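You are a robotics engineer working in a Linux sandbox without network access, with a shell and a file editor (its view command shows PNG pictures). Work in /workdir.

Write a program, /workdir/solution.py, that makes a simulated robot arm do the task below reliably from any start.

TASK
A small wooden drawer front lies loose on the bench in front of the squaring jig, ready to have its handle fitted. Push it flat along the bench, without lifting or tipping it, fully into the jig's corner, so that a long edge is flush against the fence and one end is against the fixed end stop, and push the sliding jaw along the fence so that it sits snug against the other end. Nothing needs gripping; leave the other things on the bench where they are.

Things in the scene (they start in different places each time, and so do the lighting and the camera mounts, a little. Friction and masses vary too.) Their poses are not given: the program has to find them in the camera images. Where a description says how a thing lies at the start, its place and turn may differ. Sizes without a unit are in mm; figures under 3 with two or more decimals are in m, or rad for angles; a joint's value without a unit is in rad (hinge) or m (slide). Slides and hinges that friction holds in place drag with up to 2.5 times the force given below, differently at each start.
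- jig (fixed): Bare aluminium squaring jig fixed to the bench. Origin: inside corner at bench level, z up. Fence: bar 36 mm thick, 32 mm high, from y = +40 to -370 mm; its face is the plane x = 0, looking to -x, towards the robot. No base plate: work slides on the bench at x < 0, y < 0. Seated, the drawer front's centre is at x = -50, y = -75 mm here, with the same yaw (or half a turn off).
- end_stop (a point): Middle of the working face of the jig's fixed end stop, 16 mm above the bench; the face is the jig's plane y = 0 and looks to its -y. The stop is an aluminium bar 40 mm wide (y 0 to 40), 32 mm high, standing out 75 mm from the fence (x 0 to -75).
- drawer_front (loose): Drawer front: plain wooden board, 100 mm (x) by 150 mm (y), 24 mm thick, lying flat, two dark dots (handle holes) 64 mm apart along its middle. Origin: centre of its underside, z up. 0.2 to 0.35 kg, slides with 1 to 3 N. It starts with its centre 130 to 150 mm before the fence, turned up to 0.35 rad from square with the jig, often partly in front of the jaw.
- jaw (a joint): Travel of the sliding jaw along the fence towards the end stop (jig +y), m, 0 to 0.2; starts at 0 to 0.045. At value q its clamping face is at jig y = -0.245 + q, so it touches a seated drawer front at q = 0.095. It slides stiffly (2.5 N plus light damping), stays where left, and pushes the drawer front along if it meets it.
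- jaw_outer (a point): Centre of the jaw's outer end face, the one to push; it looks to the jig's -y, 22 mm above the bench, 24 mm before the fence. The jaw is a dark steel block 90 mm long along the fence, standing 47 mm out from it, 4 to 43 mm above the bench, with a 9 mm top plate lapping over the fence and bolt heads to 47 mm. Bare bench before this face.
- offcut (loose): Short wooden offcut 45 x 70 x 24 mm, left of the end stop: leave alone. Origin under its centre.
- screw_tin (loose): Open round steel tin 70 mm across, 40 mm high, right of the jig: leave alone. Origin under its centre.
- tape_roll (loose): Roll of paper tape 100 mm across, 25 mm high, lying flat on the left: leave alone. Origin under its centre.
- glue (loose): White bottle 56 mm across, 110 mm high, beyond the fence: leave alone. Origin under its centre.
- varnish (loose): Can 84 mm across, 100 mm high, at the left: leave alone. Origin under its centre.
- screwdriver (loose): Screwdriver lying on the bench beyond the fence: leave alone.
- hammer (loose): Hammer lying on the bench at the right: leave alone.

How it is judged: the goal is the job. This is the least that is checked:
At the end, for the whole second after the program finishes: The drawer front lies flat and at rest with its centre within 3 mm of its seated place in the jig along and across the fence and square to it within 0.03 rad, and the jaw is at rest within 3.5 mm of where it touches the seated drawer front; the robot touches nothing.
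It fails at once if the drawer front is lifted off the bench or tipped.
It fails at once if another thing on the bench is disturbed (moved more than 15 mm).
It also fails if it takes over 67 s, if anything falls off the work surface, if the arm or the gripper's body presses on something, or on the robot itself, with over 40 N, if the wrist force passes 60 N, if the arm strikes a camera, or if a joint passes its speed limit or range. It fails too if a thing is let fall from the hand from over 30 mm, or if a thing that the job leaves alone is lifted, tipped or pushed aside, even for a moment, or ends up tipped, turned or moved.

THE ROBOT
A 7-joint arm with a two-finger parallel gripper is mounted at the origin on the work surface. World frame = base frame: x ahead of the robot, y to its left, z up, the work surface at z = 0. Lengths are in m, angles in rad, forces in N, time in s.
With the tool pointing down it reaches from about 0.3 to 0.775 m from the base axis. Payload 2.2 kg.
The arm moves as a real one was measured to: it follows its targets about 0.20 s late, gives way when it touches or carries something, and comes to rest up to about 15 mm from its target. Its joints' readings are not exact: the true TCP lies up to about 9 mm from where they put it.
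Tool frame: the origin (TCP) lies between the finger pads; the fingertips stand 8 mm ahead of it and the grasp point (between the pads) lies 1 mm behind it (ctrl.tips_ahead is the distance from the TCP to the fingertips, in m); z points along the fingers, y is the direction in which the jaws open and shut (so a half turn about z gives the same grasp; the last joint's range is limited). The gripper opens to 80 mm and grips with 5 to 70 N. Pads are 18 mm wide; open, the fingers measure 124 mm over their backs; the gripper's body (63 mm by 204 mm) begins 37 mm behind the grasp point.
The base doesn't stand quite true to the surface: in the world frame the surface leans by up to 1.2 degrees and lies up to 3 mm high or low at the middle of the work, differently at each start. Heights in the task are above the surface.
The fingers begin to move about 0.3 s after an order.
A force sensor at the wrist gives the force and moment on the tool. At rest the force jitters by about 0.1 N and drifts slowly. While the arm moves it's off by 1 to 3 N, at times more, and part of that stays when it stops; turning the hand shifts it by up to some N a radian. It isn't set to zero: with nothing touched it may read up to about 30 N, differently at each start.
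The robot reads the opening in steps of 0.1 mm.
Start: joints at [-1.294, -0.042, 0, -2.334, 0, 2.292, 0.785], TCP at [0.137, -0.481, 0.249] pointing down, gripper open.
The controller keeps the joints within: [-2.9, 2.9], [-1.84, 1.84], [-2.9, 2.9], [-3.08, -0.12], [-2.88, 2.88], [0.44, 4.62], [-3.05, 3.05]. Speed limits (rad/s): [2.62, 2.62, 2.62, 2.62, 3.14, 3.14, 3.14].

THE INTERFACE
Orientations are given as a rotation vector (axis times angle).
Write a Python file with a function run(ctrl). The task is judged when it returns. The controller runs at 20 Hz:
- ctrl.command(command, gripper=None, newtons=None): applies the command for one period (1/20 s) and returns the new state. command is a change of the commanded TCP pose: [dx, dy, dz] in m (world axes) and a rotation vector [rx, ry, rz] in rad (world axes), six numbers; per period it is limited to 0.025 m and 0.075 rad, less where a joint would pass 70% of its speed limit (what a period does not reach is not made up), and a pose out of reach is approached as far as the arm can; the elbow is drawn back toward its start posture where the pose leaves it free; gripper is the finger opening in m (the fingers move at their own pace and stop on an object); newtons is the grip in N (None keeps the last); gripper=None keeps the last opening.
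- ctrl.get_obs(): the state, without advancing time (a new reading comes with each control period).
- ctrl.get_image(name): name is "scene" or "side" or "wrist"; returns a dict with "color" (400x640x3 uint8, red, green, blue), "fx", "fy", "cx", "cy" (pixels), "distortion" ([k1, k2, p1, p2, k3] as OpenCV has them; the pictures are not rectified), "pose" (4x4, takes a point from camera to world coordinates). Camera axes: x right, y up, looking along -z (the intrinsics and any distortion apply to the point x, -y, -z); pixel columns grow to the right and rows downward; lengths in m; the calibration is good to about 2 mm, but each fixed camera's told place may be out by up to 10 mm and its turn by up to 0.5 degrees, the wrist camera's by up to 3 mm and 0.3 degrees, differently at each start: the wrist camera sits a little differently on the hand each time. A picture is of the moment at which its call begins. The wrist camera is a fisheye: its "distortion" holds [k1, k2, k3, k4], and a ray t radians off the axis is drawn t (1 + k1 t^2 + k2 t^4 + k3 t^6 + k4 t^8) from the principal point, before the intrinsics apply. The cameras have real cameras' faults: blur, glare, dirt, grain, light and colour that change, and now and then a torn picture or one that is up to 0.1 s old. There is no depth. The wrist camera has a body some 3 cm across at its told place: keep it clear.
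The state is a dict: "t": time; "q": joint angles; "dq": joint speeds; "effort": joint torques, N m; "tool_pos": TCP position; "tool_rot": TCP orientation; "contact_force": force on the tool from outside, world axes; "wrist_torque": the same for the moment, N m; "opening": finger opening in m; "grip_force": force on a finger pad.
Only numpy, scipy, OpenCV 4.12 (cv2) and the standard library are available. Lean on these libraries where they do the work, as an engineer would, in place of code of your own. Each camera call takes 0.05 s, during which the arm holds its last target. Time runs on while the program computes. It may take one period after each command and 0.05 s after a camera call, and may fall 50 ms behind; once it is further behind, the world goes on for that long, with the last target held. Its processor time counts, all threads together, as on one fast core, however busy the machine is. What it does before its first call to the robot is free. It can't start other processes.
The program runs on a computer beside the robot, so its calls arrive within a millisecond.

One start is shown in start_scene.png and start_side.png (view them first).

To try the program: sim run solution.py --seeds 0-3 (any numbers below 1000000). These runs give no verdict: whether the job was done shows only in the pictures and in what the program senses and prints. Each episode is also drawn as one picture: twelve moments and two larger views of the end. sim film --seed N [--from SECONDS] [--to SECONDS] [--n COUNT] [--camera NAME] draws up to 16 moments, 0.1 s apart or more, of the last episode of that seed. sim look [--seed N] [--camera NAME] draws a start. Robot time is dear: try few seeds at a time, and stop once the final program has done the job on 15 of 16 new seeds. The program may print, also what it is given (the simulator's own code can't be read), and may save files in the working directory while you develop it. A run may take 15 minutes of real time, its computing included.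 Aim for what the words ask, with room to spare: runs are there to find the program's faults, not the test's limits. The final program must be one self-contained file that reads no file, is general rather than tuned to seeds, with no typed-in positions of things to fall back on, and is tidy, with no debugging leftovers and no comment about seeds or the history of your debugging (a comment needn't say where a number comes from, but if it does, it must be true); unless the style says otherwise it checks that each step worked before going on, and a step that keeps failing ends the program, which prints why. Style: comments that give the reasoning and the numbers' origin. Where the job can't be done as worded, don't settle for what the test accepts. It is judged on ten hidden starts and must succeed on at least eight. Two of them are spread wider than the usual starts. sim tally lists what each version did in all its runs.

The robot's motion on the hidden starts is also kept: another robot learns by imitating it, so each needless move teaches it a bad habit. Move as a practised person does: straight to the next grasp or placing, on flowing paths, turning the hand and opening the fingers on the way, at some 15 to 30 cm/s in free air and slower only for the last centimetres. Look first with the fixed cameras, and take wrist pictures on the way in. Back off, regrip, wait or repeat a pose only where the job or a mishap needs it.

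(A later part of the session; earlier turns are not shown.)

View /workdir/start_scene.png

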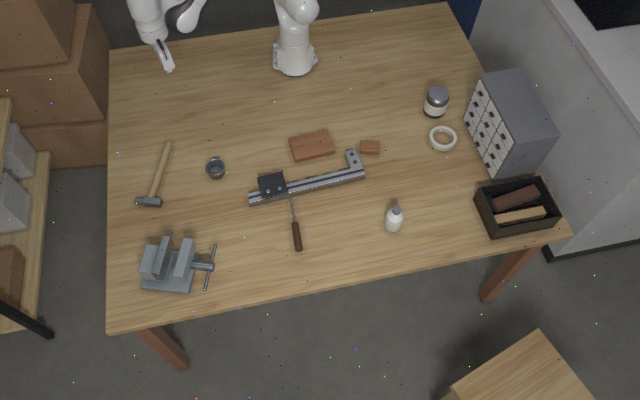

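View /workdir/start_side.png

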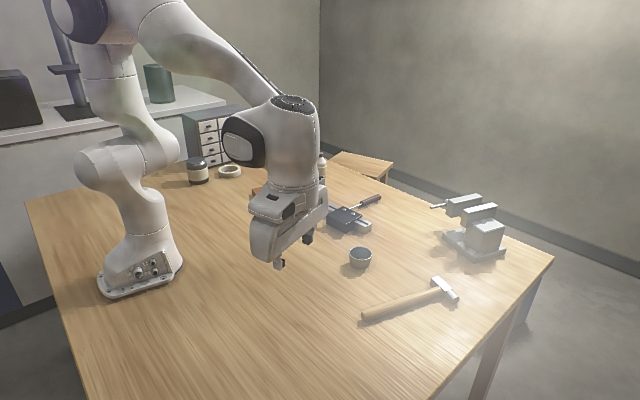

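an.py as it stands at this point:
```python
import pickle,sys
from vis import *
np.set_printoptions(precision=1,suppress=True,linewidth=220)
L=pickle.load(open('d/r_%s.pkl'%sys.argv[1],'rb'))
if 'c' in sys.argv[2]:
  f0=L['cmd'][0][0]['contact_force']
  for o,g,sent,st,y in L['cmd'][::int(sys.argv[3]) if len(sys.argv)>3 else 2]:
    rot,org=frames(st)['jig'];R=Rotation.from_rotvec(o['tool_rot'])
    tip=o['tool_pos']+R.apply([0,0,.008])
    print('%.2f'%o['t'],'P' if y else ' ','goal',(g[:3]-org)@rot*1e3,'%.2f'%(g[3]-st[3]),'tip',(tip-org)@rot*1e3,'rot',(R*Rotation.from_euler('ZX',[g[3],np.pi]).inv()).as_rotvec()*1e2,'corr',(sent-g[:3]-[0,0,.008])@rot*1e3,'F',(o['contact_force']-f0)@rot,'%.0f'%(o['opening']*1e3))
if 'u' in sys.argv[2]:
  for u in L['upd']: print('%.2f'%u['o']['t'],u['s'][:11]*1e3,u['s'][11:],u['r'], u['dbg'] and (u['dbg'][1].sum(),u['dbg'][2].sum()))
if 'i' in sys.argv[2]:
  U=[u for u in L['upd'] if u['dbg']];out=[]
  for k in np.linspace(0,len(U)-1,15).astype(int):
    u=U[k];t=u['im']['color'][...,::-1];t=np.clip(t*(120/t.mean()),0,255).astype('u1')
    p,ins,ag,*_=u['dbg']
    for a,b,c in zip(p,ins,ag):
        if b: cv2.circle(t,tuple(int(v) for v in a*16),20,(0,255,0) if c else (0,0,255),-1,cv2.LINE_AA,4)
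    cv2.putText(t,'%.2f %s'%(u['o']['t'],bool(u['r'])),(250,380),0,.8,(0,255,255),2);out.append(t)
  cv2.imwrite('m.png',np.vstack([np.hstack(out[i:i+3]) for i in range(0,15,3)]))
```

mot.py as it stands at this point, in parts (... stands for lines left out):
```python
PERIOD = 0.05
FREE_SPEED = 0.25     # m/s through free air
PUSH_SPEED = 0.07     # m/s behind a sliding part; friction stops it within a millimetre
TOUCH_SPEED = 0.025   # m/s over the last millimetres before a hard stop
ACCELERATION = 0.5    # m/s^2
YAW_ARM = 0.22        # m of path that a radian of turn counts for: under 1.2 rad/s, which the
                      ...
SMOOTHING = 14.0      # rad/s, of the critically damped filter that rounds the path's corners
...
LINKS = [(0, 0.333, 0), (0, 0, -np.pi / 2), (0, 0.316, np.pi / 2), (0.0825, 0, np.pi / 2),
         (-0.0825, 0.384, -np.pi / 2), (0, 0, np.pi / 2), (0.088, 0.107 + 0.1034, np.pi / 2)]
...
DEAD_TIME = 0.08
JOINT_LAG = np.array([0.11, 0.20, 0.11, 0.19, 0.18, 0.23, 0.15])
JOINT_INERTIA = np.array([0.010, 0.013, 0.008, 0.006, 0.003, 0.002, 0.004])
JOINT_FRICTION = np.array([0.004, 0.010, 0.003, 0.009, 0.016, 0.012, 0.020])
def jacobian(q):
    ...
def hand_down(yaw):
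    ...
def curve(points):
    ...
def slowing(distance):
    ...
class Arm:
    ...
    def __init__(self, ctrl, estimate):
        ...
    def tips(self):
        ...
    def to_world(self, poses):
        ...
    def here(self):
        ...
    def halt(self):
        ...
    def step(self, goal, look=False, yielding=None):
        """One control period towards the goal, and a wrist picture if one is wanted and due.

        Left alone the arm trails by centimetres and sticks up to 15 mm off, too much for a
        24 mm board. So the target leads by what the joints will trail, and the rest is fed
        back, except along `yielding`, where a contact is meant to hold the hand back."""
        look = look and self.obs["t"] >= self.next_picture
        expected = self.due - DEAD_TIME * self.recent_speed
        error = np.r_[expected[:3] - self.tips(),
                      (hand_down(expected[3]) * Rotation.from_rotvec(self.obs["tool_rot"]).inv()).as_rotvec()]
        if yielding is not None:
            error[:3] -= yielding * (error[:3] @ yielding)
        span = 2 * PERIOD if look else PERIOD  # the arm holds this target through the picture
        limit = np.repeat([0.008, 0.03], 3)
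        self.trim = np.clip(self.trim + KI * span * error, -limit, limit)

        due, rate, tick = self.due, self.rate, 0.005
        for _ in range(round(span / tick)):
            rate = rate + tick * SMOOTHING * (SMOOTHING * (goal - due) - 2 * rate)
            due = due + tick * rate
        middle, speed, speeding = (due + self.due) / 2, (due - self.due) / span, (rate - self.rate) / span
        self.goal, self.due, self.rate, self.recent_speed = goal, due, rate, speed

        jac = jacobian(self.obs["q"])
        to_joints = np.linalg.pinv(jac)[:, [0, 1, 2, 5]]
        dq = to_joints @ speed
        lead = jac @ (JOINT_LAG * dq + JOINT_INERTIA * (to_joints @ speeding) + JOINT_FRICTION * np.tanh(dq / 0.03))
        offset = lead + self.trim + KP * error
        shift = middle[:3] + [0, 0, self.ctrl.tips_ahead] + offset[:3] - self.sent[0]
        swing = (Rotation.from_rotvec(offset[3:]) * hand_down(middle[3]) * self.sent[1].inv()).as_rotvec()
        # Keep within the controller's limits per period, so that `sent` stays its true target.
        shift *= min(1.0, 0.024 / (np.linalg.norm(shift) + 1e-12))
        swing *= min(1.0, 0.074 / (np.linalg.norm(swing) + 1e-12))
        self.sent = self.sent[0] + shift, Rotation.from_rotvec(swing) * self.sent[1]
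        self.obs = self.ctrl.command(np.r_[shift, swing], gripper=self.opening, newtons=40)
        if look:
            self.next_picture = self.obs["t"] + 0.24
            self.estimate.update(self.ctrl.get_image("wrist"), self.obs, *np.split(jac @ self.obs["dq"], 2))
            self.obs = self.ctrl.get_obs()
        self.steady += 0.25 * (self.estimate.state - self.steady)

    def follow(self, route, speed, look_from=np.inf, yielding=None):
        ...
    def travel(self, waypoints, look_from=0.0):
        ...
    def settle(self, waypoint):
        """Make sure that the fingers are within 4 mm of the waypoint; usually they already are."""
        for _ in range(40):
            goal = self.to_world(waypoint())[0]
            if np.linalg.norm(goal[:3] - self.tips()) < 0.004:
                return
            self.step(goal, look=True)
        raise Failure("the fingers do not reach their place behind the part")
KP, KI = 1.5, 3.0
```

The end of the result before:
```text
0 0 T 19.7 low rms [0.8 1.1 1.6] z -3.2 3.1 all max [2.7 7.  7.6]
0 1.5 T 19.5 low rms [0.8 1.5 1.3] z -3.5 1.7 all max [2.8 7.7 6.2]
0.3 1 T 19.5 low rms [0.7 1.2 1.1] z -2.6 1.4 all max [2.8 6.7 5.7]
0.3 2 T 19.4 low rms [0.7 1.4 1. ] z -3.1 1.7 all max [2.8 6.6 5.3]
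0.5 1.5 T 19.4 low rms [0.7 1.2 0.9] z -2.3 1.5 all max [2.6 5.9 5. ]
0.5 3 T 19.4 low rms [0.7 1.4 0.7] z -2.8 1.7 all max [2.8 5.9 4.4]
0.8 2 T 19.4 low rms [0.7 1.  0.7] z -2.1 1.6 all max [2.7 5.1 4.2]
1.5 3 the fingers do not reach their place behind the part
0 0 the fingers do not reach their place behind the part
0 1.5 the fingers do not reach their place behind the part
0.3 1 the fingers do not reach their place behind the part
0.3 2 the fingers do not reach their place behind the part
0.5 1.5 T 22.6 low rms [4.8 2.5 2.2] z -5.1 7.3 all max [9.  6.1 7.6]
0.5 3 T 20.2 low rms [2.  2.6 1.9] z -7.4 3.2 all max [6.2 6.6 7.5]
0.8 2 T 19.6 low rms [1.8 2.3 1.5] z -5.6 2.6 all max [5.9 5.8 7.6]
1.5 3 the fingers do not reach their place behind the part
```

```bash
cd /workdir; sed -i 's/^KP, KI = 1.5, 3.0/KP, KI = 0.5, 2.0/; s/np.repeat(\[0.008, 0.03\], 3)/np.repeat([0.012, 0.04], 3)/' mot.py
cat vis.py mot.py job.py rec.py > dev.py; sim run dev.py --seeds 2; python3 an.py 146192 cui
```

View /workdir/m.png

```text
seed 2: ran (17.2 s)
  peaks (forces smoothed over 0.04 s; joint_speed as a share of its limit): {'wrist_N': 16.84, 'joint_speed': 0.44}
  printed:
    scores 0.21460004150867462 0.051694922149181366
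    survey 0.05 [666.2, 246.1, 0.0, -80.0, 0.0, 0.0, 28.0, -131.7, -169.4, -175.0]
    push: t 6.30 to_go inf force 1.7 level 1.5 felt False
    lined 6.50 [677.1, 227.0, 6.0, -100.5, -28.9, -2.6, 28.0, -133.2, -87.7, -0.0]
    push: t 11.20 to_go -3.7 force 6.1 level 1.0 felt True
    seat 11.20 [673.0, 229.3, 11.1, -101.8, -23.0, 22.4, 29.1, -50.0, -75.0, 0.0]
    push: t 15.55 to_go 2.1 force 13.5 level 5.9 felt True
    jaw 15.55 [675.6, 227.4, 5.7, -102.5, -24.0, 13.5, 92.9, -49.3, -75.0, 0.0]
    Traceback (most recent call last):
      File "/workdir/dev.py", line 629, in run
        _run(ctrl)
        ~~~~^^^^^^
      File "/workdir/dev.py", line 606, in run
        job.inspect(); show('end')
        ~~~~~~~~~~~^^
      File "/workdir/dev.py", line 593, in inspect
        arm.travel(lambda: [*leaving, view])
        ~~~~~~~~~~^^^^^^^^^^^^^^^^^^^^^^^^^^
      File "/workdir/dev.py", line 464, in travel
        raise Failure("the hand met something in free air")
    program.Failure: the hand met something in free air
    
    log 146192
seed 2 drawn, picture: /workdir/pics/film_12_2.png
1 run
0.10   goal [-469.5 -767.   241.6] -1.21 tip [-469.6 -767.2  241.6] rot [-0.1 -0.  -0.1] corr [0.7 1.3 0.3] F [0. 0. 0.] 80
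0.20   goal [-468.6 -765.7  241.4] -1.21 tip [-469.4 -767.1  241.6] rot [-0.1 -0.  -0.8] corr [3.1 5.6 1.6] F [-0.6 -0.1  0. ] 80
0.30   goal [-466.4 -762.3  240.9] -1.18 tip [-467.6 -766.1  241.3] rot [-0.   0.  -1.5] corr [5.6 8.9 2.6] F [-0.8 -0.4 -0.1] 80
0.40   goal [-462.4 -756.3  240.1] -1.15 tip [-463.7 -763.1  240.2] rot [ 0.2  0.1 -2.3] corr [ 6.5 12.8  2.8] F [-0.9 -0.5 -0.6] 78
0.50   goal [-456.6 -747.5  238.8] -1.10 tip [-458.4 -756.9  238.9] rot [ 0.6  0.3 -3.5] corr [ 6.6 17.   2.9] F [-0.1 -1.   0. ] 70
0.60   goal [-449.1 -736.   237.2] -1.03 tip [-452.1 -747.8  237.6] rot [ 0.6  0.4 -4.9] corr [ 6.3 20.3  2.4] F [-1.  -0.3  0.1] 68
0.70   goal [-440.5 -722.9  235.3] -0.95 tip [-445.1 -735.8  236. ] rot [ 0.4  0.4 -5.8] corr [ 5.7 21.7  1.6] F [1.2 0.3 0.9] 68
0.80   goal [-431.4 -709.2  233.3] -0.87 tip [-437.5 -721.6  234.2] rot [ 0.2  0.6 -6.3] corr [ 5.7 22.1  1.2] F [-0.6 -0.2  2.1] 68
0.90   goal [-422.2 -695.1  231.3] -0.79 tip [-429.4 -706.6  232.1] rot [ 0.1  0.7 -6.5] corr [ 6.  21.7  1.1] F [ 0.9 -1.2  0.6] 68
1.00   goal [-412.9 -681.   229.2] -0.71 tip [-420.6 -691.8  230.1] rot [-0.1  0.8 -6.6] corr [ 6.3 21.   1. ] F [-0.   0.8  1.4] 68
1.10   goal [-403.6 -666.8  227.1] -0.62 tip [-411.3 -677.4  228.1] rot [-0.1  0.6 -6.7] corr [ 6.4 20.4  0.9] F [ 0.3 -0.2  0.8] 68
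1.20   goal [-394.2 -652.7  224.9] -0.54 tip [-401.9 -663.4  226.1] rot [-0.1  0.4 -6.8] corr [ 6.3 19.9  0.8] F [-1.3 -0.3  0. ] 68
1.30   goal [-384.9 -638.5  222.7] -0.46 tip [-392.6 -649.6  224. ] rot [-0.   0.3 -6.9] corr [ 6.2 19.6  0.6] F [ 0.4 -1.7 -0.4] 68
1.40   goal [-375.6 -624.2  220.5] -0.38 tip [-383.4 -635.6  221.8] rot [-0.   0.2 -6.9] corr [ 6.3 19.4  0.5] F [ 1.2 -1.4 -1.7] 68
1.50   goal [-366.2 -610.   218.3] -0.29 tip [-374.1 -621.5  219.5] rot [-0.1  0.2 -6.9] corr [ 6.4 19.1  0.5] F [ 0.9 -0.7 -1.1] 68
1.60   goal [-356.9 -595.7  216. ] -0.21 tip [-364.6 -607.2  217.3] rot [-0.1  0.2 -6.9] corr [ 6.5 18.8  0.4] F [ 0.1  1.5 -0.4] 68
1.70   goal [-347.5 -581.4  213.7] -0.13 tip [-355.2 -592.9  215.1] rot [-0.1  0.1 -6.9] corr [ 6.6 18.4  0.2] F [ 0.3 -0.4 -0.8] 68
1.80   goal [-338.2 -567.1  211.3] -0.05 tip [-345.8 -578.6  212.9] rot [-0.2  0.  -6.9] corr [ 6.7 18.  -0.1] F [-0.5  0.4 -0.3] 68
1.90   goal [-328.8 -552.8  208.8] 0.04 tip [-336.5 -564.4  210.6] rot [-0.2  0.  -6.9] corr [ 6.8 17.9 -1. ] F [-0.9 -0.3  2.3] 68
2.00   goal [-319.4 -538.4  206.4] 0.12 tip [-327.2 -550.1  208.1] rot [-0.2 -0.  -6.8] corr [ 6.7 18.  -3.2] F [-2.   1.5 -0.4] 68
2.10   goal [-310.  -524.   203.8] 0.20 tip [-318.5 -535.3  205.5] rot [-0.1  0.1 -6.8] corr [ 6.7 18.2 -6.2] F [ 0.5  0.6 -0.6] 68
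2.20   goal [-300.6 -509.6  201.2] 0.28 tip [-310.4 -520.   202.9] rot [-0.1  0.2 -6.8] corr [ 7.7 17.6 -7.4] F [-0.7  1.8 -0.9] 68
2.30   goal [-291.2 -495.2  198.5] 0.36 tip [-302.  -505.   200.2] rot [-0.1  0.2 -6.7] corr [10.3 16.  -6.6] F [0.9 0.6 0.1] 68
2.40   goal [-281.8 -480.7  195.7] 0.44 tip [-292.6 -490.8  197.7] rot [-0.3  0.1 -6.6] corr [14.  14.1 -4.4] F [-1.9  0.9  0.5] 68
2.55   goal [-268.2 -449.8  192.7] 0.57 tip [-279.2 -461.3  195.5] rot [-0.8 -0.7 -6.6] corr [17.5  7.1 -4.6] F [-1.5 -0.   1.1] 68
2.65   goal [-259.4 -434.7  190.2] 0.65 tip [-269.5 -442.7  194.4] rot [-0.9 -1.  -6.7] corr [21.   8.5 -5.2] F [-0.7  1.4 -0.7] 68
2.80   goal [-243.8 -413.8  184.6] 0.78 tip [-253.3 -423.   191.7] rot [-0.5 -1.2 -6.7] corr [20.5  7.8 -4.8] F [-1.8 -0.4 -1.8] 68
2.90   goal [-234.9 -400.6  181.4] 0.86 tip [-241.4 -408.8  188.7] rot [-0.  -1.5 -5.5] corr [20.5 10.  -8.2] F [-1.5  2.1 -0.3] 68
3.00   goal [-225.4 -387.6  177.6] 0.93 tip [-231.7 -396.2  184. ] rot [ 0.2 -1.2 -5.6] corr [20.  10.8 -9.4] F [-0.  -0.3  0.9] 68
3.15   goal [-210.6 -365.   168.2] 1.06 tip [-218.7 -376.3  172.8] rot [-0.1 -0.5 -5.4] corr [19.8  9.6 -6.2] F [ 0.4 -0.3  1.3] 68
3.25   goal [-201.7 -351.5  163.3] 1.13 tip [-209.2 -361.5  166. ] rot [-0.  -0.4 -5.3] corr [20.4 13.1 -8.6] F [-1.4  0.  -0.1] 68
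3.40   goal [-186.  -328.2  154.6] 1.25 tip [-195.1 -340.3  159.7] rot [ 0.1 -0.1 -5.9] corr [ 19.4  11.4 -12.1] F [-1.1 -0.2  0.9] 68
3.50   goal [-176.9 -313.9  147.5] 1.31 tip [-184.6 -324.5  154.2] rot [ 0.  -0.2 -4.4] corr [ 20.2  15.3 -18.5] F [-0.6  1.1  0.8] 68
3.60   goal [-167.9 -299.4  136.8] 1.36 tip [-175.3 -309.9  146.8] rot [-0.  -0.2 -3.4] corr [ 17.8  14.6 -30.5] F [-1.   0.1  1.5] 68
3.75   goal [-157.5 -283.1  110. ] 1.40 tip [-162.1 -290.4  126.9] rot [ 0.1 -0.7 -1.2] corr [ 15.5   7.3 -31.5] F [-0.5  1.1  2.3] 68
3.85   goal [-154.2 -276.6   92.1] 1.41 tip [-156.4 -280.2  105.9] rot [ 0.5 -1.1 -0.8] corr [ 12.3   4.9 -33.9] F [-1.1  1.   2.4] 68
4.00   goal [-151.2 -270.4   63.6] 1.42 tip [-152.4 -271.9   74.6] rot [ 0.9 -0.8 -0.5] corr [ 10.6   1.8 -26.1] F [ 0.1  2.2 -0.2] 68
4.10   goal [-150.3 -268.5   49. ] 1.42 tip [-150.6 -269.2   55.8] rot [ 1.  -0.6 -0.2] corr [  8.7   1.7 -19.4] F [-0.4  0.  -0.9] 68
4.20   goal [-150.3 -267.6   36.7] 1.42 tip [-149.8 -267.7   42. ] rot [ 1.1 -0.3 -0.1] corr [  7.6   1.2 -14.8] F [-1.   0.8  0.2] 68
4.35   goal [-149.8 -267.7   21.2] 1.42 tip [-149.1 -267.3   27.3] rot [ 0.8  0.1 -0.2] corr [ 7.6  0.5 -5.6] F [-1.   0.5 -0.4] 68
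4.45   goal [-149.8 -267.7   16.1] 1.42 tip [-148.8 -267.2   20.4] rot [ 0.6  0.2 -0.2] corr [ 4.6 -0.3 -2.1] F [-0.6  1.3 -0.2] 68
4.60   goal [-149.9 -267.6   12.9] 1.42 tip [-149.5 -267.8   14.9] rot [ 0.2  0.6 -0.2] corr [-0.2 -1.3 -2. ] F [-0.6  0.5  0.4] 68
4.70   goal [-149.4 -267.    11.6] 1.42 tip [-149.8 -268.7   12.6] rot [ 0.1  0.9 -0.1] corr [ 1.4  3.3 -0.1] F [-0.6 -0.1  0.6] 68
4.80   goal [-148.6 -263.6   11.2] 1.42 tip [-149.7 -268.4   11.8] rot [ 0.   0.9 -0.2] corr [3.  6.4 0.7] F [-0.1  0.1  0.3] 68
4.90   goal [-147.6 -258.3   11.1] 1.42 tip [-149.6 -264.7   11.6] rot [-0.1  0.9 -0.6] corr [ 4.1  5.8 -0.9] F [-0.7 -0.3 -0. ] 68
5.00   goal [-145.9 -253.2   11. ] 1.43 tip [-148.7 -258.4   11.9] rot [-0.2  0.7 -1.3] corr [ 4.4  6.3 -2.7] F [-1.4 -0.  -1.7] 68
5.10   goal [-143.7 -248.5   11. ] 1.45 tip [-147.2 -251.1   12.3] rot [-0.2  0.4 -1.4] corr [ 4.9  5.8 -3.4] F [ 0.3 -1.1 -1.4] 68
5.20   goal [-141.5 -243.9   11. ] 1.47 tip [-145.1 -245.1   12.1] rot [-0.2  0.2 -0.8] corr [ 5.3  4.5 -3.8] F [-0.6 -0.3 -0.1] 68
5.30   goal [-139.3 -239.3   11. ] 1.49 tip [-142.5 -241.3   12. ] rot [-0.3  0.1 -0.5] corr [ 5.4  3.9 -3.9] F [-1.2 -0.2  0.4] 68
5.40   goal [-137.1 -234.6   11. ] 1.52 tip [-140.  -238.7   11.9] rot [-0.3  0.2 -0.6] corr [ 5.4  4.5 -4.1] F [-1.5  0.   1.2] 68
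5.50   goal [-135.1 -229.9   11. ] 1.54 tip [-137.5 -235.7   11.9] rot [-0.4  0.2 -0.8] corr [ 5.4  5.7 -4.2] F [-2.  -1.3  1.2] 68
5.60   goal [-133.4 -224.9   11. ] 1.56 tip [-135.1 -231.4   11.9] rot [-0.4  0.1 -0.8] corr [ 4.5  8.5 -3.7] F [-1.1 -0.2  1.8] 68
5.70   goal [-132.5 -218.9   11. ] 1.57 tip [-133.1 -225.6   11.9] rot [-0.4 -0.  -0.1] corr [ 4.1  8.9 -3. ] F [-0.2 -1.1  1.4] 68
5.80   goal [-132.1 -212.2   11. ] 1.57 tip [-131.8 -218.8   11.9] rot [-0.4 -0.2  0.3] corr [ 3.8  8.3 -2.9] F [-0.4 -0.7  1.1] 68
5.90   goal [-132.  -205.4   11. ] 1.57 tip [-131.3 -212.3   11.9] rot [-0.5 -0.4 -0.2] corr [ 3.4  8.2 -3.1] F [-0.4 -1.6  1.4] 68
6.00   goal [-132.  -198.4   11. ] 1.57 tip [-131.2 -206.    12. ] rot [-0.4 -0.5 -0.7] corr [ 3.2  8.7 -3.4] F [-0.9 -1.4  1.2] 68
6.10   goal [-132.  -191.4   11. ] 1.57 tip [-131.3 -199.5   12.1] rot [-0.2 -0.4 -0.8] corr [ 3.   9.4 -3.8] F [-1.  -0.9  1.1] 68
6.20   goal [-132.  -184.5   11. ] 1.57 tip [-131.3 -192.5   12.2] rot [-0.1 -0.3 -0.7] corr [ 2.9  9.6 -4.1] F [-0.2 -0.7  1.4] 68
6.30   goal [-132.  -178.4   11. ] 1.57 tip [-131.3 -185.2   12.2] rot [-0.1 -0.3 -0.6] corr [ 3.   7.2 -3.9] F [ 0.3 -1.3  1.4] 68
6.45   goal [-132.8 -173.4   12.3] 1.57 tip [-131.5 -175.6   12.4] rot [-0.  -0.3 -0.4] corr [ 0.3  3.2 -0. ] F [-0.1 -0.1  0.3] 68
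6.55   goal [-131.8 -173.5   12.4] 1.57 tip [-132.2 -171.8   12.4] rot [ 0.1 -0.3 -0.4] corr [ 1.6 -0.6 -2.2] F [-0.2 -0.1  0.2] 68
6.70   goal [-131.9 -179.3   14. ] 1.57 tip [-132.2 -172.5   12. ] rot [-0.1 -0.3 -0.2] corr [ 1.3 -8.9  6.8] F [-0.4  1.5 -0.4] 68
6.80   goal [-132.  -183.8   19.2] 1.57 tip [-130.9 -178.    11.9] rot [-0.4 -0.4  0.2] corr [ 1.5 -5.3 22.4] F [ 0.5  1.1 -0.6] 68
6.90   goal [-132.6 -186.4   30.3] 1.56 tip [-129.  -184.1   16.2] rot [-0.5 -0.1  1.1] corr [-3.4 -2.4 29.8] F [-1.2 -0.2 -0.6] 68
7.05   goal [-137.3 -184.7   51.6] 1.47 tip [-126.4 -188.3   37.5] rot [-0.1  0.9  4.2] corr [-16.3   2.1  18.6] F [-0.1  1.  -0.3] 68
7.15   goal [-141.6 -181.6   61. ] 1.39 tip [-129.6 -186.4   54.6] rot [0.3 1.2 5.6] corr [-19.5   4.5  14. ] F [ 2.4 -0.1  2.2] 68
7.30   goal [-150.4 -174.3   70.6] 1.23 tip [-143.8 -178.3   67.7] rot [0.6 1.3 7.5] corr [-19.2   4.3   7.5] F [0.4 0.1 1.9] 68
7.40   goal [-155.8 -169.5   74.5] 1.13 tip [-155.5 -171.5   70.5] rot [0.3 1.9 7.8] corr [-13.2   4.    7. ] F [-1.7  0.9 -0.1] 68
7.50   goal [-161.2 -164.8   77.5] 1.03 tip [-162.1 -166.3   72.5] rot [0.1 1.7 7.9] corr [-9.3  3.5  8.1] F [-0.3  0.8 -0.3] 68
7.65   goal [-169.9 -157.5   81.1] 0.86 tip [-165.  -161.6   77. ] rot [-0.2  0.3  7.6] corr [-9.1  3.2  7.4] F [-0.3 -0.6  0.4] 68
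7.75   goal [-175.1 -152.7   82.9] 0.76 tip [-168.1 -157.9   80.1] rot [-0.2 -0.1  8. ] corr [-11.5   5.3   7.7] F [-0.   0.2 -1. ] 68
7.90   goal [-183.5 -143.7   85.3] 0.59 tip [-176.5 -149.9   83. ] rot [-0.1  0.1  8.5] corr [-11.6   5.1   7.2] F [-1.9 -1.6  0.5] 68
8.00   goal [-188.2 -138.1   86.5] 0.49 tip [-183.4 -142.7   84.5] rot [-0.1  0.2  8.2] corr [-11.7   6.5   6.8] F [-0.7  0.9  1.4] 68
8.10   goal [-193.1 -131.8   87.5] 0.39 tip [-189.5 -135.9   85.8] rot [-0.1  0.2  8.1] corr [-10.8   6.6   6.4] F [1.  0.3 2.4] 68
8.25   goal [-200.  -119.6   88.3] 0.22 tip [-197.  -126.7   87.1] rot [-0.2  0.2  7.6] corr [-9.   6.9  2.7] F [0.  0.6 0.1] 68
8.35   goal [-202.9 -110.6   87. ] 0.13 tip [-201.5 -119.1   87.2] rot [-0.2  0.3  7.1] corr [-3.6 11.2 -9. ] F [-0.4  0.7  0.6] 68
8.50   goal [-204.8  -97.1   72.5] 0.04 tip [-207.  -105.7   83.8] rot [0.1 0.3 3.3] corr [  1.7   5.7 -24.4] F [ 0.2 -0.8  1.2] 68
8.60   goal [-205.   -92.8   59.7] 0.01 tip [-208.9  -97.9   72.6] rot [ 0.4 -0.6  1.1] corr [  5.3   7.2 -22.9] F [ 0.3  0.8 -1. ] 68
8.70   goal [-205.2  -90.8   46.8] -0.00 tip [-208.9  -93.8   58.2] rot [ 0.4 -1.3  0.5] corr [  7.1   6.7 -20.3] F [ 0.2  0.5 -0.2] 68
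8.85   goal [-205.1  -90.1   28.5] -0.01 tip [-206.5  -91.8   37.1] rot [ 0.  -1.3  0.5] corr [  8.5   6.6 -10.6] F [-0.8  0.2  0.5] 68
8.95   goal [-205.1  -89.9   20.6] -0.01 tip [-204.6  -91.3   25.5] rot [-0.3 -1.   0.8] corr [ 6.2  6.4 -7.9] F [-0.8  0.1 -1. ] 68
9.10   goal [-205.2  -89.3   14.6] -0.01 tip [-204.   -89.5   16. ] rot [-0.5 -0.5  1.3] corr [3.9 5.5 0. ] F [-0.1  0.3 -0.3] 68
9.20 P goal [-204.   -89.1   13.1] -0.01 tip [-204.4  -88.5   14.2] rot [-0.5 -0.3  1.5] corr [ 5.5  2.5 -1.3] F [-0.3  0.3 -0.7] 68
9.30 P goal [-200.2  -89.    12.6] -0.01 tip [-203.9  -88.4   14.1] rot [-0.4 -0.3  1.5] corr [ 7.6  0.9 -3.2] F [-0.2  0.1  0.1] 68
9.40 P goal [-194.6  -89.1   12.5] -0.01 tip [-201.8  -89.3   13.7] rot [-0.5  0.1  0.9] corr [ 7.9  1.2 -3. ] F [-0.7  0.6  0.5] 68
9.50 P goal [-188.4  -89.4   12.4] -0.00 tip [-197.1  -90.1   13.3] rot [-0.5  0.5  0.3] corr [ 8.6  2.6 -3.5] F [-0.4 -0.5 -0.5] 68
9.60 P goal [-181.7  -89.5   12.4] -0.00 tip [-190.8  -90.    13.3] rot [-0.3  0.6  0.5] corr [ 9.2  2.8 -3.6] F [ 0.3 -0.7 -0.4] 68
9.70 P goal [-174.9  -89.1   12.4] -0.00 tip [-184.7  -89.6   13.1] rot [-0.2  0.6  0.4] corr [ 9.1  4.  -3.8] F [-0.4 -0.5  1.2] 68
9.80 P goal [-168.   -87.9   12.4] -0.00 tip [-178.5  -88.9   13. ] rot [-0.1  0.7  0.2] corr [ 9.2  4.3 -3.9] F [-1.  -0.5  0.2] 68
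9.90 P goal [-161.3  -86.3   12.5] -0.00 tip [-172.1  -87.7   12.9] rot [-0.1  0.6 -0.1] corr [ 9.2  4.5 -4. ] F [-1.1 -0.4  0.3] 68
10.00 P goal [-154.5  -84.5   12.5] -0.00 tip [-165.4  -86.1   12.8] rot [-0.   0.5 -0.4] corr [ 9.2  4.6 -4.1] F [-1.8  0.2  1.5] 68
10.10 P goal [-147.7  -82.7   12.5] -0.00 tip [-158.8  -84.3   12.7] rot [ 0.   0.5 -0.5] corr [ 9.2  4.7 -4.1] F [-0.5 -0.5  0.1] 68
10.20 P goal [-141.   -80.9   12.5] -0.00 tip [-152.2  -82.3   12.7] rot [ 0.1  0.4 -0.7] corr [ 9.1  4.6 -4.2] F [-1.5 -0.8  0.6] 68
10.30 P goal [-134.2  -79.1   12.5] -0.00 tip [-145.6  -80.2   12.6] rot [ 0.1  0.4 -0.8] corr [ 9.1  4.5 -4.2] F [-0.4 -0.4 -0.2] 68
10.40 P goal [-127.5  -77.2   12.5] -0.00 tip [-139.1  -78.3   12.5] rot [ 0.2  0.4 -0.8] corr [ 9.1  4.3 -4.2] F [-1.7 -0.   0.3] 68
10.50 P goal [-120.7  -75.4   12.5] -0.00 tip [-132.5  -76.5   12.5] rot [ 0.2  0.4 -0.7] corr [ 9.   4.2 -4.3] F [-1.4  0.1  0.7] 68
10.60 P goal [-113.9  -73.7   12.5] -0.00 tip [-125.9  -74.7   12.4] rot [ 0.3  0.4 -0.7] corr [ 9.2  3.3 -4.2] F [-1.1  0.2  0.2] 68
10.70 P goal [-107.4  -72.6   12.6] -0.00 tip [-119.3  -73.1   12.3] rot [ 0.3  0.4 -0.6] corr [ 8.2  2.2 -3.4] F [-0.8  0.9  0.3] 68
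10.80 P goal [-102.3  -72.2   12.6] -0.00 tip [-113.1  -73.    12.1] rot [ 0.2  0.4 -0.4] corr [ 5.1  2.2 -2.5] F [-1.4 -0.7  0.7] 68
10.90 P goal [-98.7 -72.1  12.6] -0.00 tip [-107.6  -73.1   12.1] rot [ 0.3  0.2 -0.2] corr [ 3.8  2.4 -2.6] F [-0.8 -0.5  1.2] 68
11.00 P goal [-95.9 -72.   12.6] -0.00 tip [-105.4  -73.1   12. ] rot [ 0.2  0.4 -0. ] corr [ 3.4  2.6 -2.5] F [-3.6 -1.6  1.4] 68
11.10 P goal [-93.2 -72.   12.6] -0.00 tip [-105.3  -73.2   12.1] rot [0.1 0.8 0. ] corr [ 3.3  2.9 -2.4] F [-5.1 -1.8  2.2] 68
11.20 P goal [-90.7 -72.   12.6] -0.00 tip [-105.3  -73.2   12.1] rot [0.  1.1 0. ] corr [ 3.3  3.2 -2.3] F [-6.2 -2.   2.9] 68
11.35   goal [-109.5  -73.    13.1] 0.00 tip [-105.9  -72.9   12.8] rot [0.1 1.  0.1] corr [-5.1  4.9  7.7] F [-3.5 -2.4  2.5] 68
11.45   goal [-114.2  -73.    16.2] 0.00 tip [-106.2  -72.1   13. ] rot [ 0.4 -0.1  0.2] corr [-4.8  5.1 20.7] F [-0.5 -0.4  0.1] 68
11.60   goal [-118.5  -76.2   34. ] 0.00 tip [-108.1  -69.4   19.2] rot [ 1.  -1.5  0.2] corr [-6.9 -5.5 32. ] F [-0.4  0.8 -1.7] 62
11.70   goal [-118.3  -83.7   48. ] 0.00 tip [-110.5  -71.    33.4] rot [ 0.8 -1.1  0.7] corr [ -9.3 -21.5  31.2] F [-0.1  2.1 -0.3] 52
11.80   goal [-115.5  -98.6   60.8] 0.00 tip [-112.6  -78.8   51.1] rot [ 0.3 -0.2  0.5] corr [-11.3 -28.4  22.4] F [-1.5  1.8  1.4] 42
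11.95   goal [-108.5 -132.1   75.1] -0.00 tip [-111.6 -109.7   72.5] rot [0.1 0.4 0.2] corr [-11.  -27.7  10. ] F [0.4 1.5 3.7] 27
12.05   goal [-103.6 -153.7   81. ] -0.00 tip [-108.7 -138.    79.6] rot [0.  0.3 0. ] corr [ -7.4 -28.1   8.5] F [-0.2 -0.   1.1] 17
12.20   goal [ -94.1 -191.4   88. ] -0.00 tip [-102.  -175.7   83. ] rot [-0.1  0.2  0.1] corr [ -4.3 -18.8   7.4] F [ 1.6 -0.5  0.6] 4
12.30   goal [ -88.  -213.7   91.2] -0.00 tip [ -96.7 -198.8   85. ] rot [-0.2 -0.1  0.5] corr [  5.9 -19.8  11.7] F [-0.  -1.   0.1] 3
12.40   goal [ -81.  -236.3   93.9] -0.00 tip [ -89.1 -218.3   89.1] rot [-0.3 -0.8  0.7] corr [  5.6 -21.4   4.1] F [-0.4  1.9  0.9] 3
12.55   goal [ -66.8 -272.7   97.2] -0.00 tip [ -78.2 -251.2   96.8] rot [-0.6 -0.2  0.8] corr [  7.9 -19.5  -2.6] F [ 0.5 -0.6 -0.3] 3
12.65   goal [ -56.6 -293.    97.1] -0.00 tip [ -70.1 -275.9  100. ] rot [-0.8  0.4  0.7] corr [ 12.4 -20.5 -11.3] F [-0.  -0.2  1.9] 3
12.80   goal [ -39.6 -318.8   86. ] -0.00 tip [ -54.6 -308.9   97. ] rot [-0.8  0.6  0.4] corr [ 14.8  -8.3 -25.9] F [-0.6  1.1  2.2] 3
12.90   goal [ -32.9 -328.    74.2] -0.00 tip [ -42.5 -325.3   86.1] rot [-0.6  0.5  0.3] corr [ 13.7  -1.9 -26.1] F [-0.7 -0.4  0.4] 3
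13.00   goal [ -29.5 -332.5   60.4] -0.00 tip [ -32.8 -333.4   70.7] rot [-0.6 -0.2  0.2] corr [ 10.4   1.1 -23.9] F [ 0.3 -1.1  0.2] 3
13.15   goal [ -27.6 -334.4   39.5] -0.00 tip [ -26.6 -333.7   45. ] rot [-0.7 -0.9  0.3] corr [  7.    1.2 -12.9] F [1.6 0.1 0.5] 3
13.25   goal [ -27.2 -334.9   29.7] -0.00 tip [ -26.5 -332.2   30.6] rot [-0.7 -0.8  0.5] corr [ 5.2 -0.3 -8.9] F [-0.1  2.1 -0.4] 3
13.40   goal [ -27.3 -335.4   20.1] -0.00 tip [ -27.5 -333.5   20.2] rot [-0.7 -0.2  0.3] corr [ 5.3 -1.   2.3] F [-0.1  0.3 -0.7] 3
13.50 P goal [ -27.4 -335.3   17.5] -0.00 tip [ -26.7 -335.6   19.5] rot [-0.6 -0.3 -0. ] corr [2.7 2.5 2.6] F [ 0.   0.2 -0.2] 3
13.60 P goal [ -27.5 -333.2   16.6] -0.00 tip [ -25.7 -336.5   20.4] rot [-0.6 -0.5 -0.2] corr [-0.7  8.7  1.9] F [-0.  -0.6  0.3] 3
13.70 P goal [ -27.5 -328.3   16.3] -0.00 tip [ -25.8 -333.7   20. ] rot [-0.3 -0.5  0. ] corr [-2.1  9.6  2.1] F [-0.2 -0.8 -0. ] 3
13.80 P goal [ -27.5 -322.1   16.2] -0.00 tip [ -25.9 -327.6   19.3] rot [ 0.3 -0.5  0.1] corr [-2.7  9.5  2.3] F [-0.2 -0.6  0.1] 3
13.90 P goal [ -27.5 -315.4   16.1] -0.00 tip [ -25.9 -325.5   19. ] rot [ 0.3 -0.5 -0.3] corr [-3.1  9.4  2.1] F [-2.4 -5.2  3.7] 3
14.00 P goal [ -27.5 -308.5   16.1] -0.00 tip [ -26.  -324.7   19. ] rot [ 0.3 -0.4 -0.7] corr [-3.4  9.4  1.6] F [-4.2 -6.4  5.1] 3
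14.10 P goal [ -27.5 -301.5   16.1] -0.00 tip [ -26.1 -321.5   18.9] rot [ 0.4 -0.3 -0.8] corr [-3.7  9.4  1.1] F [-4.3 -6.4  7.3] 3
14.20 P goal [ -27.5 -294.5   16.1] -0.00 tip [ -26.1 -315.6   18.8] rot [ 0.4 -0.2 -0.7] corr [-3.8  9.4  0.5] F [-5.7 -6.6  8. ] 3
14.30 P goal [ -27.5 -287.5   16.2] -0.00 tip [ -26.1 -308.    18.8] rot [ 0.4 -0.1 -0.6] corr [-4.   9.4 -0.1] F [-5.2 -5.1  7.8] 3
14.40 P goal [ -27.5 -280.5   16.2] -0.00 tip [ -26.1 -299.9   18.8] rot [ 0.4 -0.1 -0.5] corr [-4.   9.4 -0.8] F [-5.2 -6.6  7.8] 3
14.50 P goal [ -27.5 -273.5   16.2] -0.00 tip [ -26.2 -292.    18.8] rot [ 0.5 -0.1 -0.5] corr [-4.1  9.5 -1.4] F [-5.7 -6.2  8.7] 3
14.60 P goal [ -27.5 -266.5   16.2] -0.00 tip [ -26.2 -284.4   18.8] rot [ 0.6 -0.1 -0.5] corr [-4.1  9.5 -1.9] F [-5.9 -5.4  9.6] 3
14.70 P goal [ -27.5 -259.5   16.2] -0.00 tip [ -26.4 -277.2   18.8] rot [ 0.7 -0.1 -0.6] corr [-4.1  9.5 -2.5] F [-3.7 -5.7  9.3] 3
14.80 P goal [ -27.5 -252.5   16.2] -0.00 tip [ -26.6 -270.1   18.7] rot [ 0.7 -0.1 -0.7] corr [-4.   9.3 -3.1] F [-2.2 -6.   7.8] 3
14.90 P goal [ -27.5 -246.3   16.2] -0.00 tip [ -26.6 -263.3   18.8] rot [ 0.6 -0.1 -0.8] corr [-4.1  6.6 -3.7] F [-0.1 -5.8  6.4] 3
15.00 P goal [ -27.5 -242.    16.2] -0.00 tip [ -26.7 -258.3   18.9] rot [ 0.3 -0.1 -0.7] corr [-4.3  5.4 -4.4] F [ -0.1 -12.5   5.8] 3
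15.10 P goal [ -27.5 -238.7   16.2] -0.00 tip [ -26.7 -258.4   19. ] rot [ 0.  -0.1 -0.9] corr [-4.6  5.2 -5. ] F [-1.3 -8.9  6.9] 3
15.20 P goal [ -27.5 -236.    16.2] -0.00 tip [ -26.6 -258.4   19. ] rot [-0.1 -0.1 -0.8] corr [-4.9  5.2 -5.6] F [-0.5 -9.4  7.2] 3
15.30 P goal [ -27.5 -233.4   16.2] -0.00 tip [ -26.6 -258.3   19. ] rot [-0.2 -0.1 -0.6] corr [-5.1  5.2 -6.2] F [ -0.4 -10.7   7.5] 3
15.40 P goal [ -27.5 -230.9   16.2] -0.00 tip [ -26.6 -258.2   19. ] rot [-0.3 -0.1 -0.5] corr [-5.3  5.2 -6.7] F [ -0.4 -11.9   8.1] 3
15.50 P goal [ -27.5 -228.3   16.2] -0.00 tip [ -26.6 -258.2   19. ] rot [-0.4 -0.1 -0.5] corr [-5.4  5.2 -7.3] F [ -0.7 -12.7   8.6] 3
15.65   goal [ -26.5 -260.4   18.9] -0.00 tip [ -26.5 -258.4   18.8] rot [-0.5 -0.1 -0.5] corr [-5.9 14.5 -7.8] F [ -0.6 -12.7   9. ] 3
15.75   goal [ -26.4 -264.3   19.9] -0.00 tip [ -26.2 -259.4   18.5] rot [-0.4 -0.1 -0.1] corr [-5.2 -7.3  6.7] F [ 0.1 -2.1  6.3] 3
2.45 [ 666.7  229.3   -2.5  -74.7   -0.9    2.5   28.  -131.5 -171.  -160.8  -16.4] [0.  0.3] {'jig': 0, 'jaw': 0, 'board': 27} (np.int64(28), np.int64(27))
2.75 [ 668.3  227.9   -3.1  -74.6   -1.     2.9   28.  -131.4 -171.1 -165.4   -9.3] [ 0.  -0.1] {'jig': 0, 'jaw': 0, 'board': 18} (np.int64(18), np.int64(18))
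3.05 [ 670.5  225.1    0.6  -71.7   -4.9   -4.7   29.8 -133.4 -170.9 -165.6   -6.7] [ 0.6 -0.3] {'jig': 18, 'jaw': 6, 'board': 21} (np.int64(46), np.int64(45))
3.35 [ 673.3  223.4    1.2  -77.    -6.9   -5.    29.7 -133.9 -170.  -162.9    0. ] [ 0.4 -0.4] {'jig': 17, 'jaw': 15, 'board': 25} (np.int64(63), np.int64(57))
3.65 [ 679.1  225.8    2.6  -90.6  -24.2   -1.3   28.7 -135.7 -170.2 -152.7  -11.2] [ 0.1 -0.8] {'jig': 35, 'jaw': 16, 'board': 37} (np.int64(95), np.int64(88))
3.95 [ 678.8  224.6    3.5  -96.   -29.6    0.7   28.6 -136.  -169.9 -151.7   -4.8] [ 0.4 -0.1] {'jig': 18, 'jaw': 13, 'board': 34} (np.int64(85), np.int64(65))
4.25 [ 677.8  226.     3.8  -98.2  -29.2   -1.1   28.3 -135.8 -170.  -151.8  -18.2] [1.4 0.2] {'jig': 16, 'jaw': 3, 'board': 30} (np.int64(67), np.int64(49))
4.55 [ 677.1  227.     6.  -100.5  -28.9   -2.6   28.  -135.3 -170.7 -151.3   -4. ] [2.2 0.5] {'jig': 15, 'jaw': 0, 'board': 24} (np.int64(63), np.int64(39))
6.35 [ 677.1  227.     6.  -100.5  -28.9   -2.6   28.  -135.3 -170.7 -151.3    0. ] [0. 0.] {} (np.int64(62), np.int64(24))
6.65 [ 676.9  226.8    8.2  -98.   -29.6    2.1   28.3 -133.2  -87.7  -13.6   -3.2] [1.8 0. ] {'jig': 22, 'jaw': 0, 'board': 19} (np.int64(60), np.int64(41))
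6.95 [ 676.9  226.6    8.3  -97.   -30.2    3.9   28.4 -132.9  -88.1  -10.2    6.2] [ 1.4 -0.1] {'jig': 15, 'jaw': 0, 'board': 27} (np.int64(71), np.int64(42))
7.25 [ 678.1  224.9    8.6  -98.7  -29.4    4.8   28.4 -133.4  -88.4   -7.5   -0.1] [ 0.8 -0. ] {'jig': 31, 'jaw': 0, 'board': 32} (np.int64(82), np.int64(63))
7.55 [ 678.   226.5    8.9  -99.   -29.     7.3   28.6 -133.3  -89.3   -7.7    6.4] [1.1 0.5] {'jig': 27, 'jaw': 3, 'board': 40} (np.int64(87), np.int64(70))
7.85 [ 676.4  227.4    9.7  -97.2  -30.5   13.6   28.7 -133.   -89.7   -8.9    8.2] [0.1 0.2] {'jig': 24, 'jaw': 17, 'board': 41} (np.int64(108), np.int64(82))
8.15 [ 675.5  228.7   10.1  -97.   -30.1   14.6   28.7 -132.8  -89.9  -11.4   14.4] [-0.3  0.6] {'jig': 13, 'jaw': 17, 'board': 44} (np.int64(98), np.int64(74))
8.45 [ 674.7  229.1   10.6  -98.8  -29.    16.4   28.5 -132.7  -90.3  -10.1   16.2] [-0.   0.1] {'jig': 18, 'jaw': 16, 'board': 41} (np.int64(99), np.int64(75))
8.75 [ 674.1  229.2   10.8 -103.5  -25.6   20.5   28.8 -132.8  -89.7  -10.     7.3] [0.2 0.9] {'jig': 12, 'jaw': 10, 'board': 44} (np.int64(88), np.int64(66))
9.05 [ 673.   229.3   11.1 -101.8  -23.    22.4   29.1 -132.6  -89.2  -10.7   12.3] [-0.2  1.1] {'jig': 8, 'jaw': 7, 'board': 39} (np.int64(68), np.int64(54))
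11.25 [ 674.1  228.4    9.  -104.5  -22.5   20.8   29.1  -50.   -74.8  -21.3    1.1] [-0.6  0.2] {'jig': 28, 'jaw': 21, 'board': 8} (np.int64(70), np.int64(57))
11.55 [ 674.2  228.6    9.  -104.7  -23.    20.9   29.2  -50.   -74.5  -30.6    5.7] [-0.5  0.3] {'jig': 32, 'jaw': 22, 'board': 8} (np.int64(72), np.int64(62))
11.85 [ 675.   228.5    9.2 -104.8  -24.1   20.4   29.3  -49.1  -74.2  -15.4    7.5] [-0.3  0. ] {'jig': 55, 'jaw': 19, 'board': 28} (np.int64(111), np.int64(102))
12.15 [ 675.3  228.5    8.9 -104.7  -24.1   18.2   29.5  -49.2  -73.9  -12.5   11.6] [-0.1 -0.2] {'jig': 65, 'jaw': 19, 'board': 27} (np.int64(134), np.int64(111))
12.45 [ 675.4  228.2    8.1 -103.6  -24.5   16.9   29.4  -49.3  -73.8  -12.    13.9] [-0.3 -0.5] {'jig': 61, 'jaw': 8, 'board': 20} (np.int64(148), np.int64(89))
12.75 [ 674.9  228.4    6.5 -102.8  -24.3   15.7   29.3  -49.3  -73.8  -12.7   18.2] [-0.2 -0.8] {'jig': 67, 'jaw': 9, 'board': 10} (np.int64(127), np.int64(86))
13.05 [ 674.9  227.1    6.2 -103.1  -24.2   14.5   29.4  -49.3  -73.7  -12.5   16.4] [-0.2 -0.3] {'jig': 58, 'jaw': 5, 'board': 3} (np.int64(91), np.int64(66))
13.35 [ 675.6  227.4    5.7 -102.5  -24.    13.5   29.2  -49.3  -73.8  -12.5   -3.6] [-0.7  0. ] {'jig': 31, 'jaw': 1, 'board': 0} (np.int64(58), np.int64(32))
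15.60 [ 674.9  228.     6.4 -101.5  -23.9   12.6   92.9  -49.3  -75.     0.     2. ] [0.2 0. ] {'jig': 45, 'jaw': 0, 'board': 0} (np.int64(63), np.int64(45))
```

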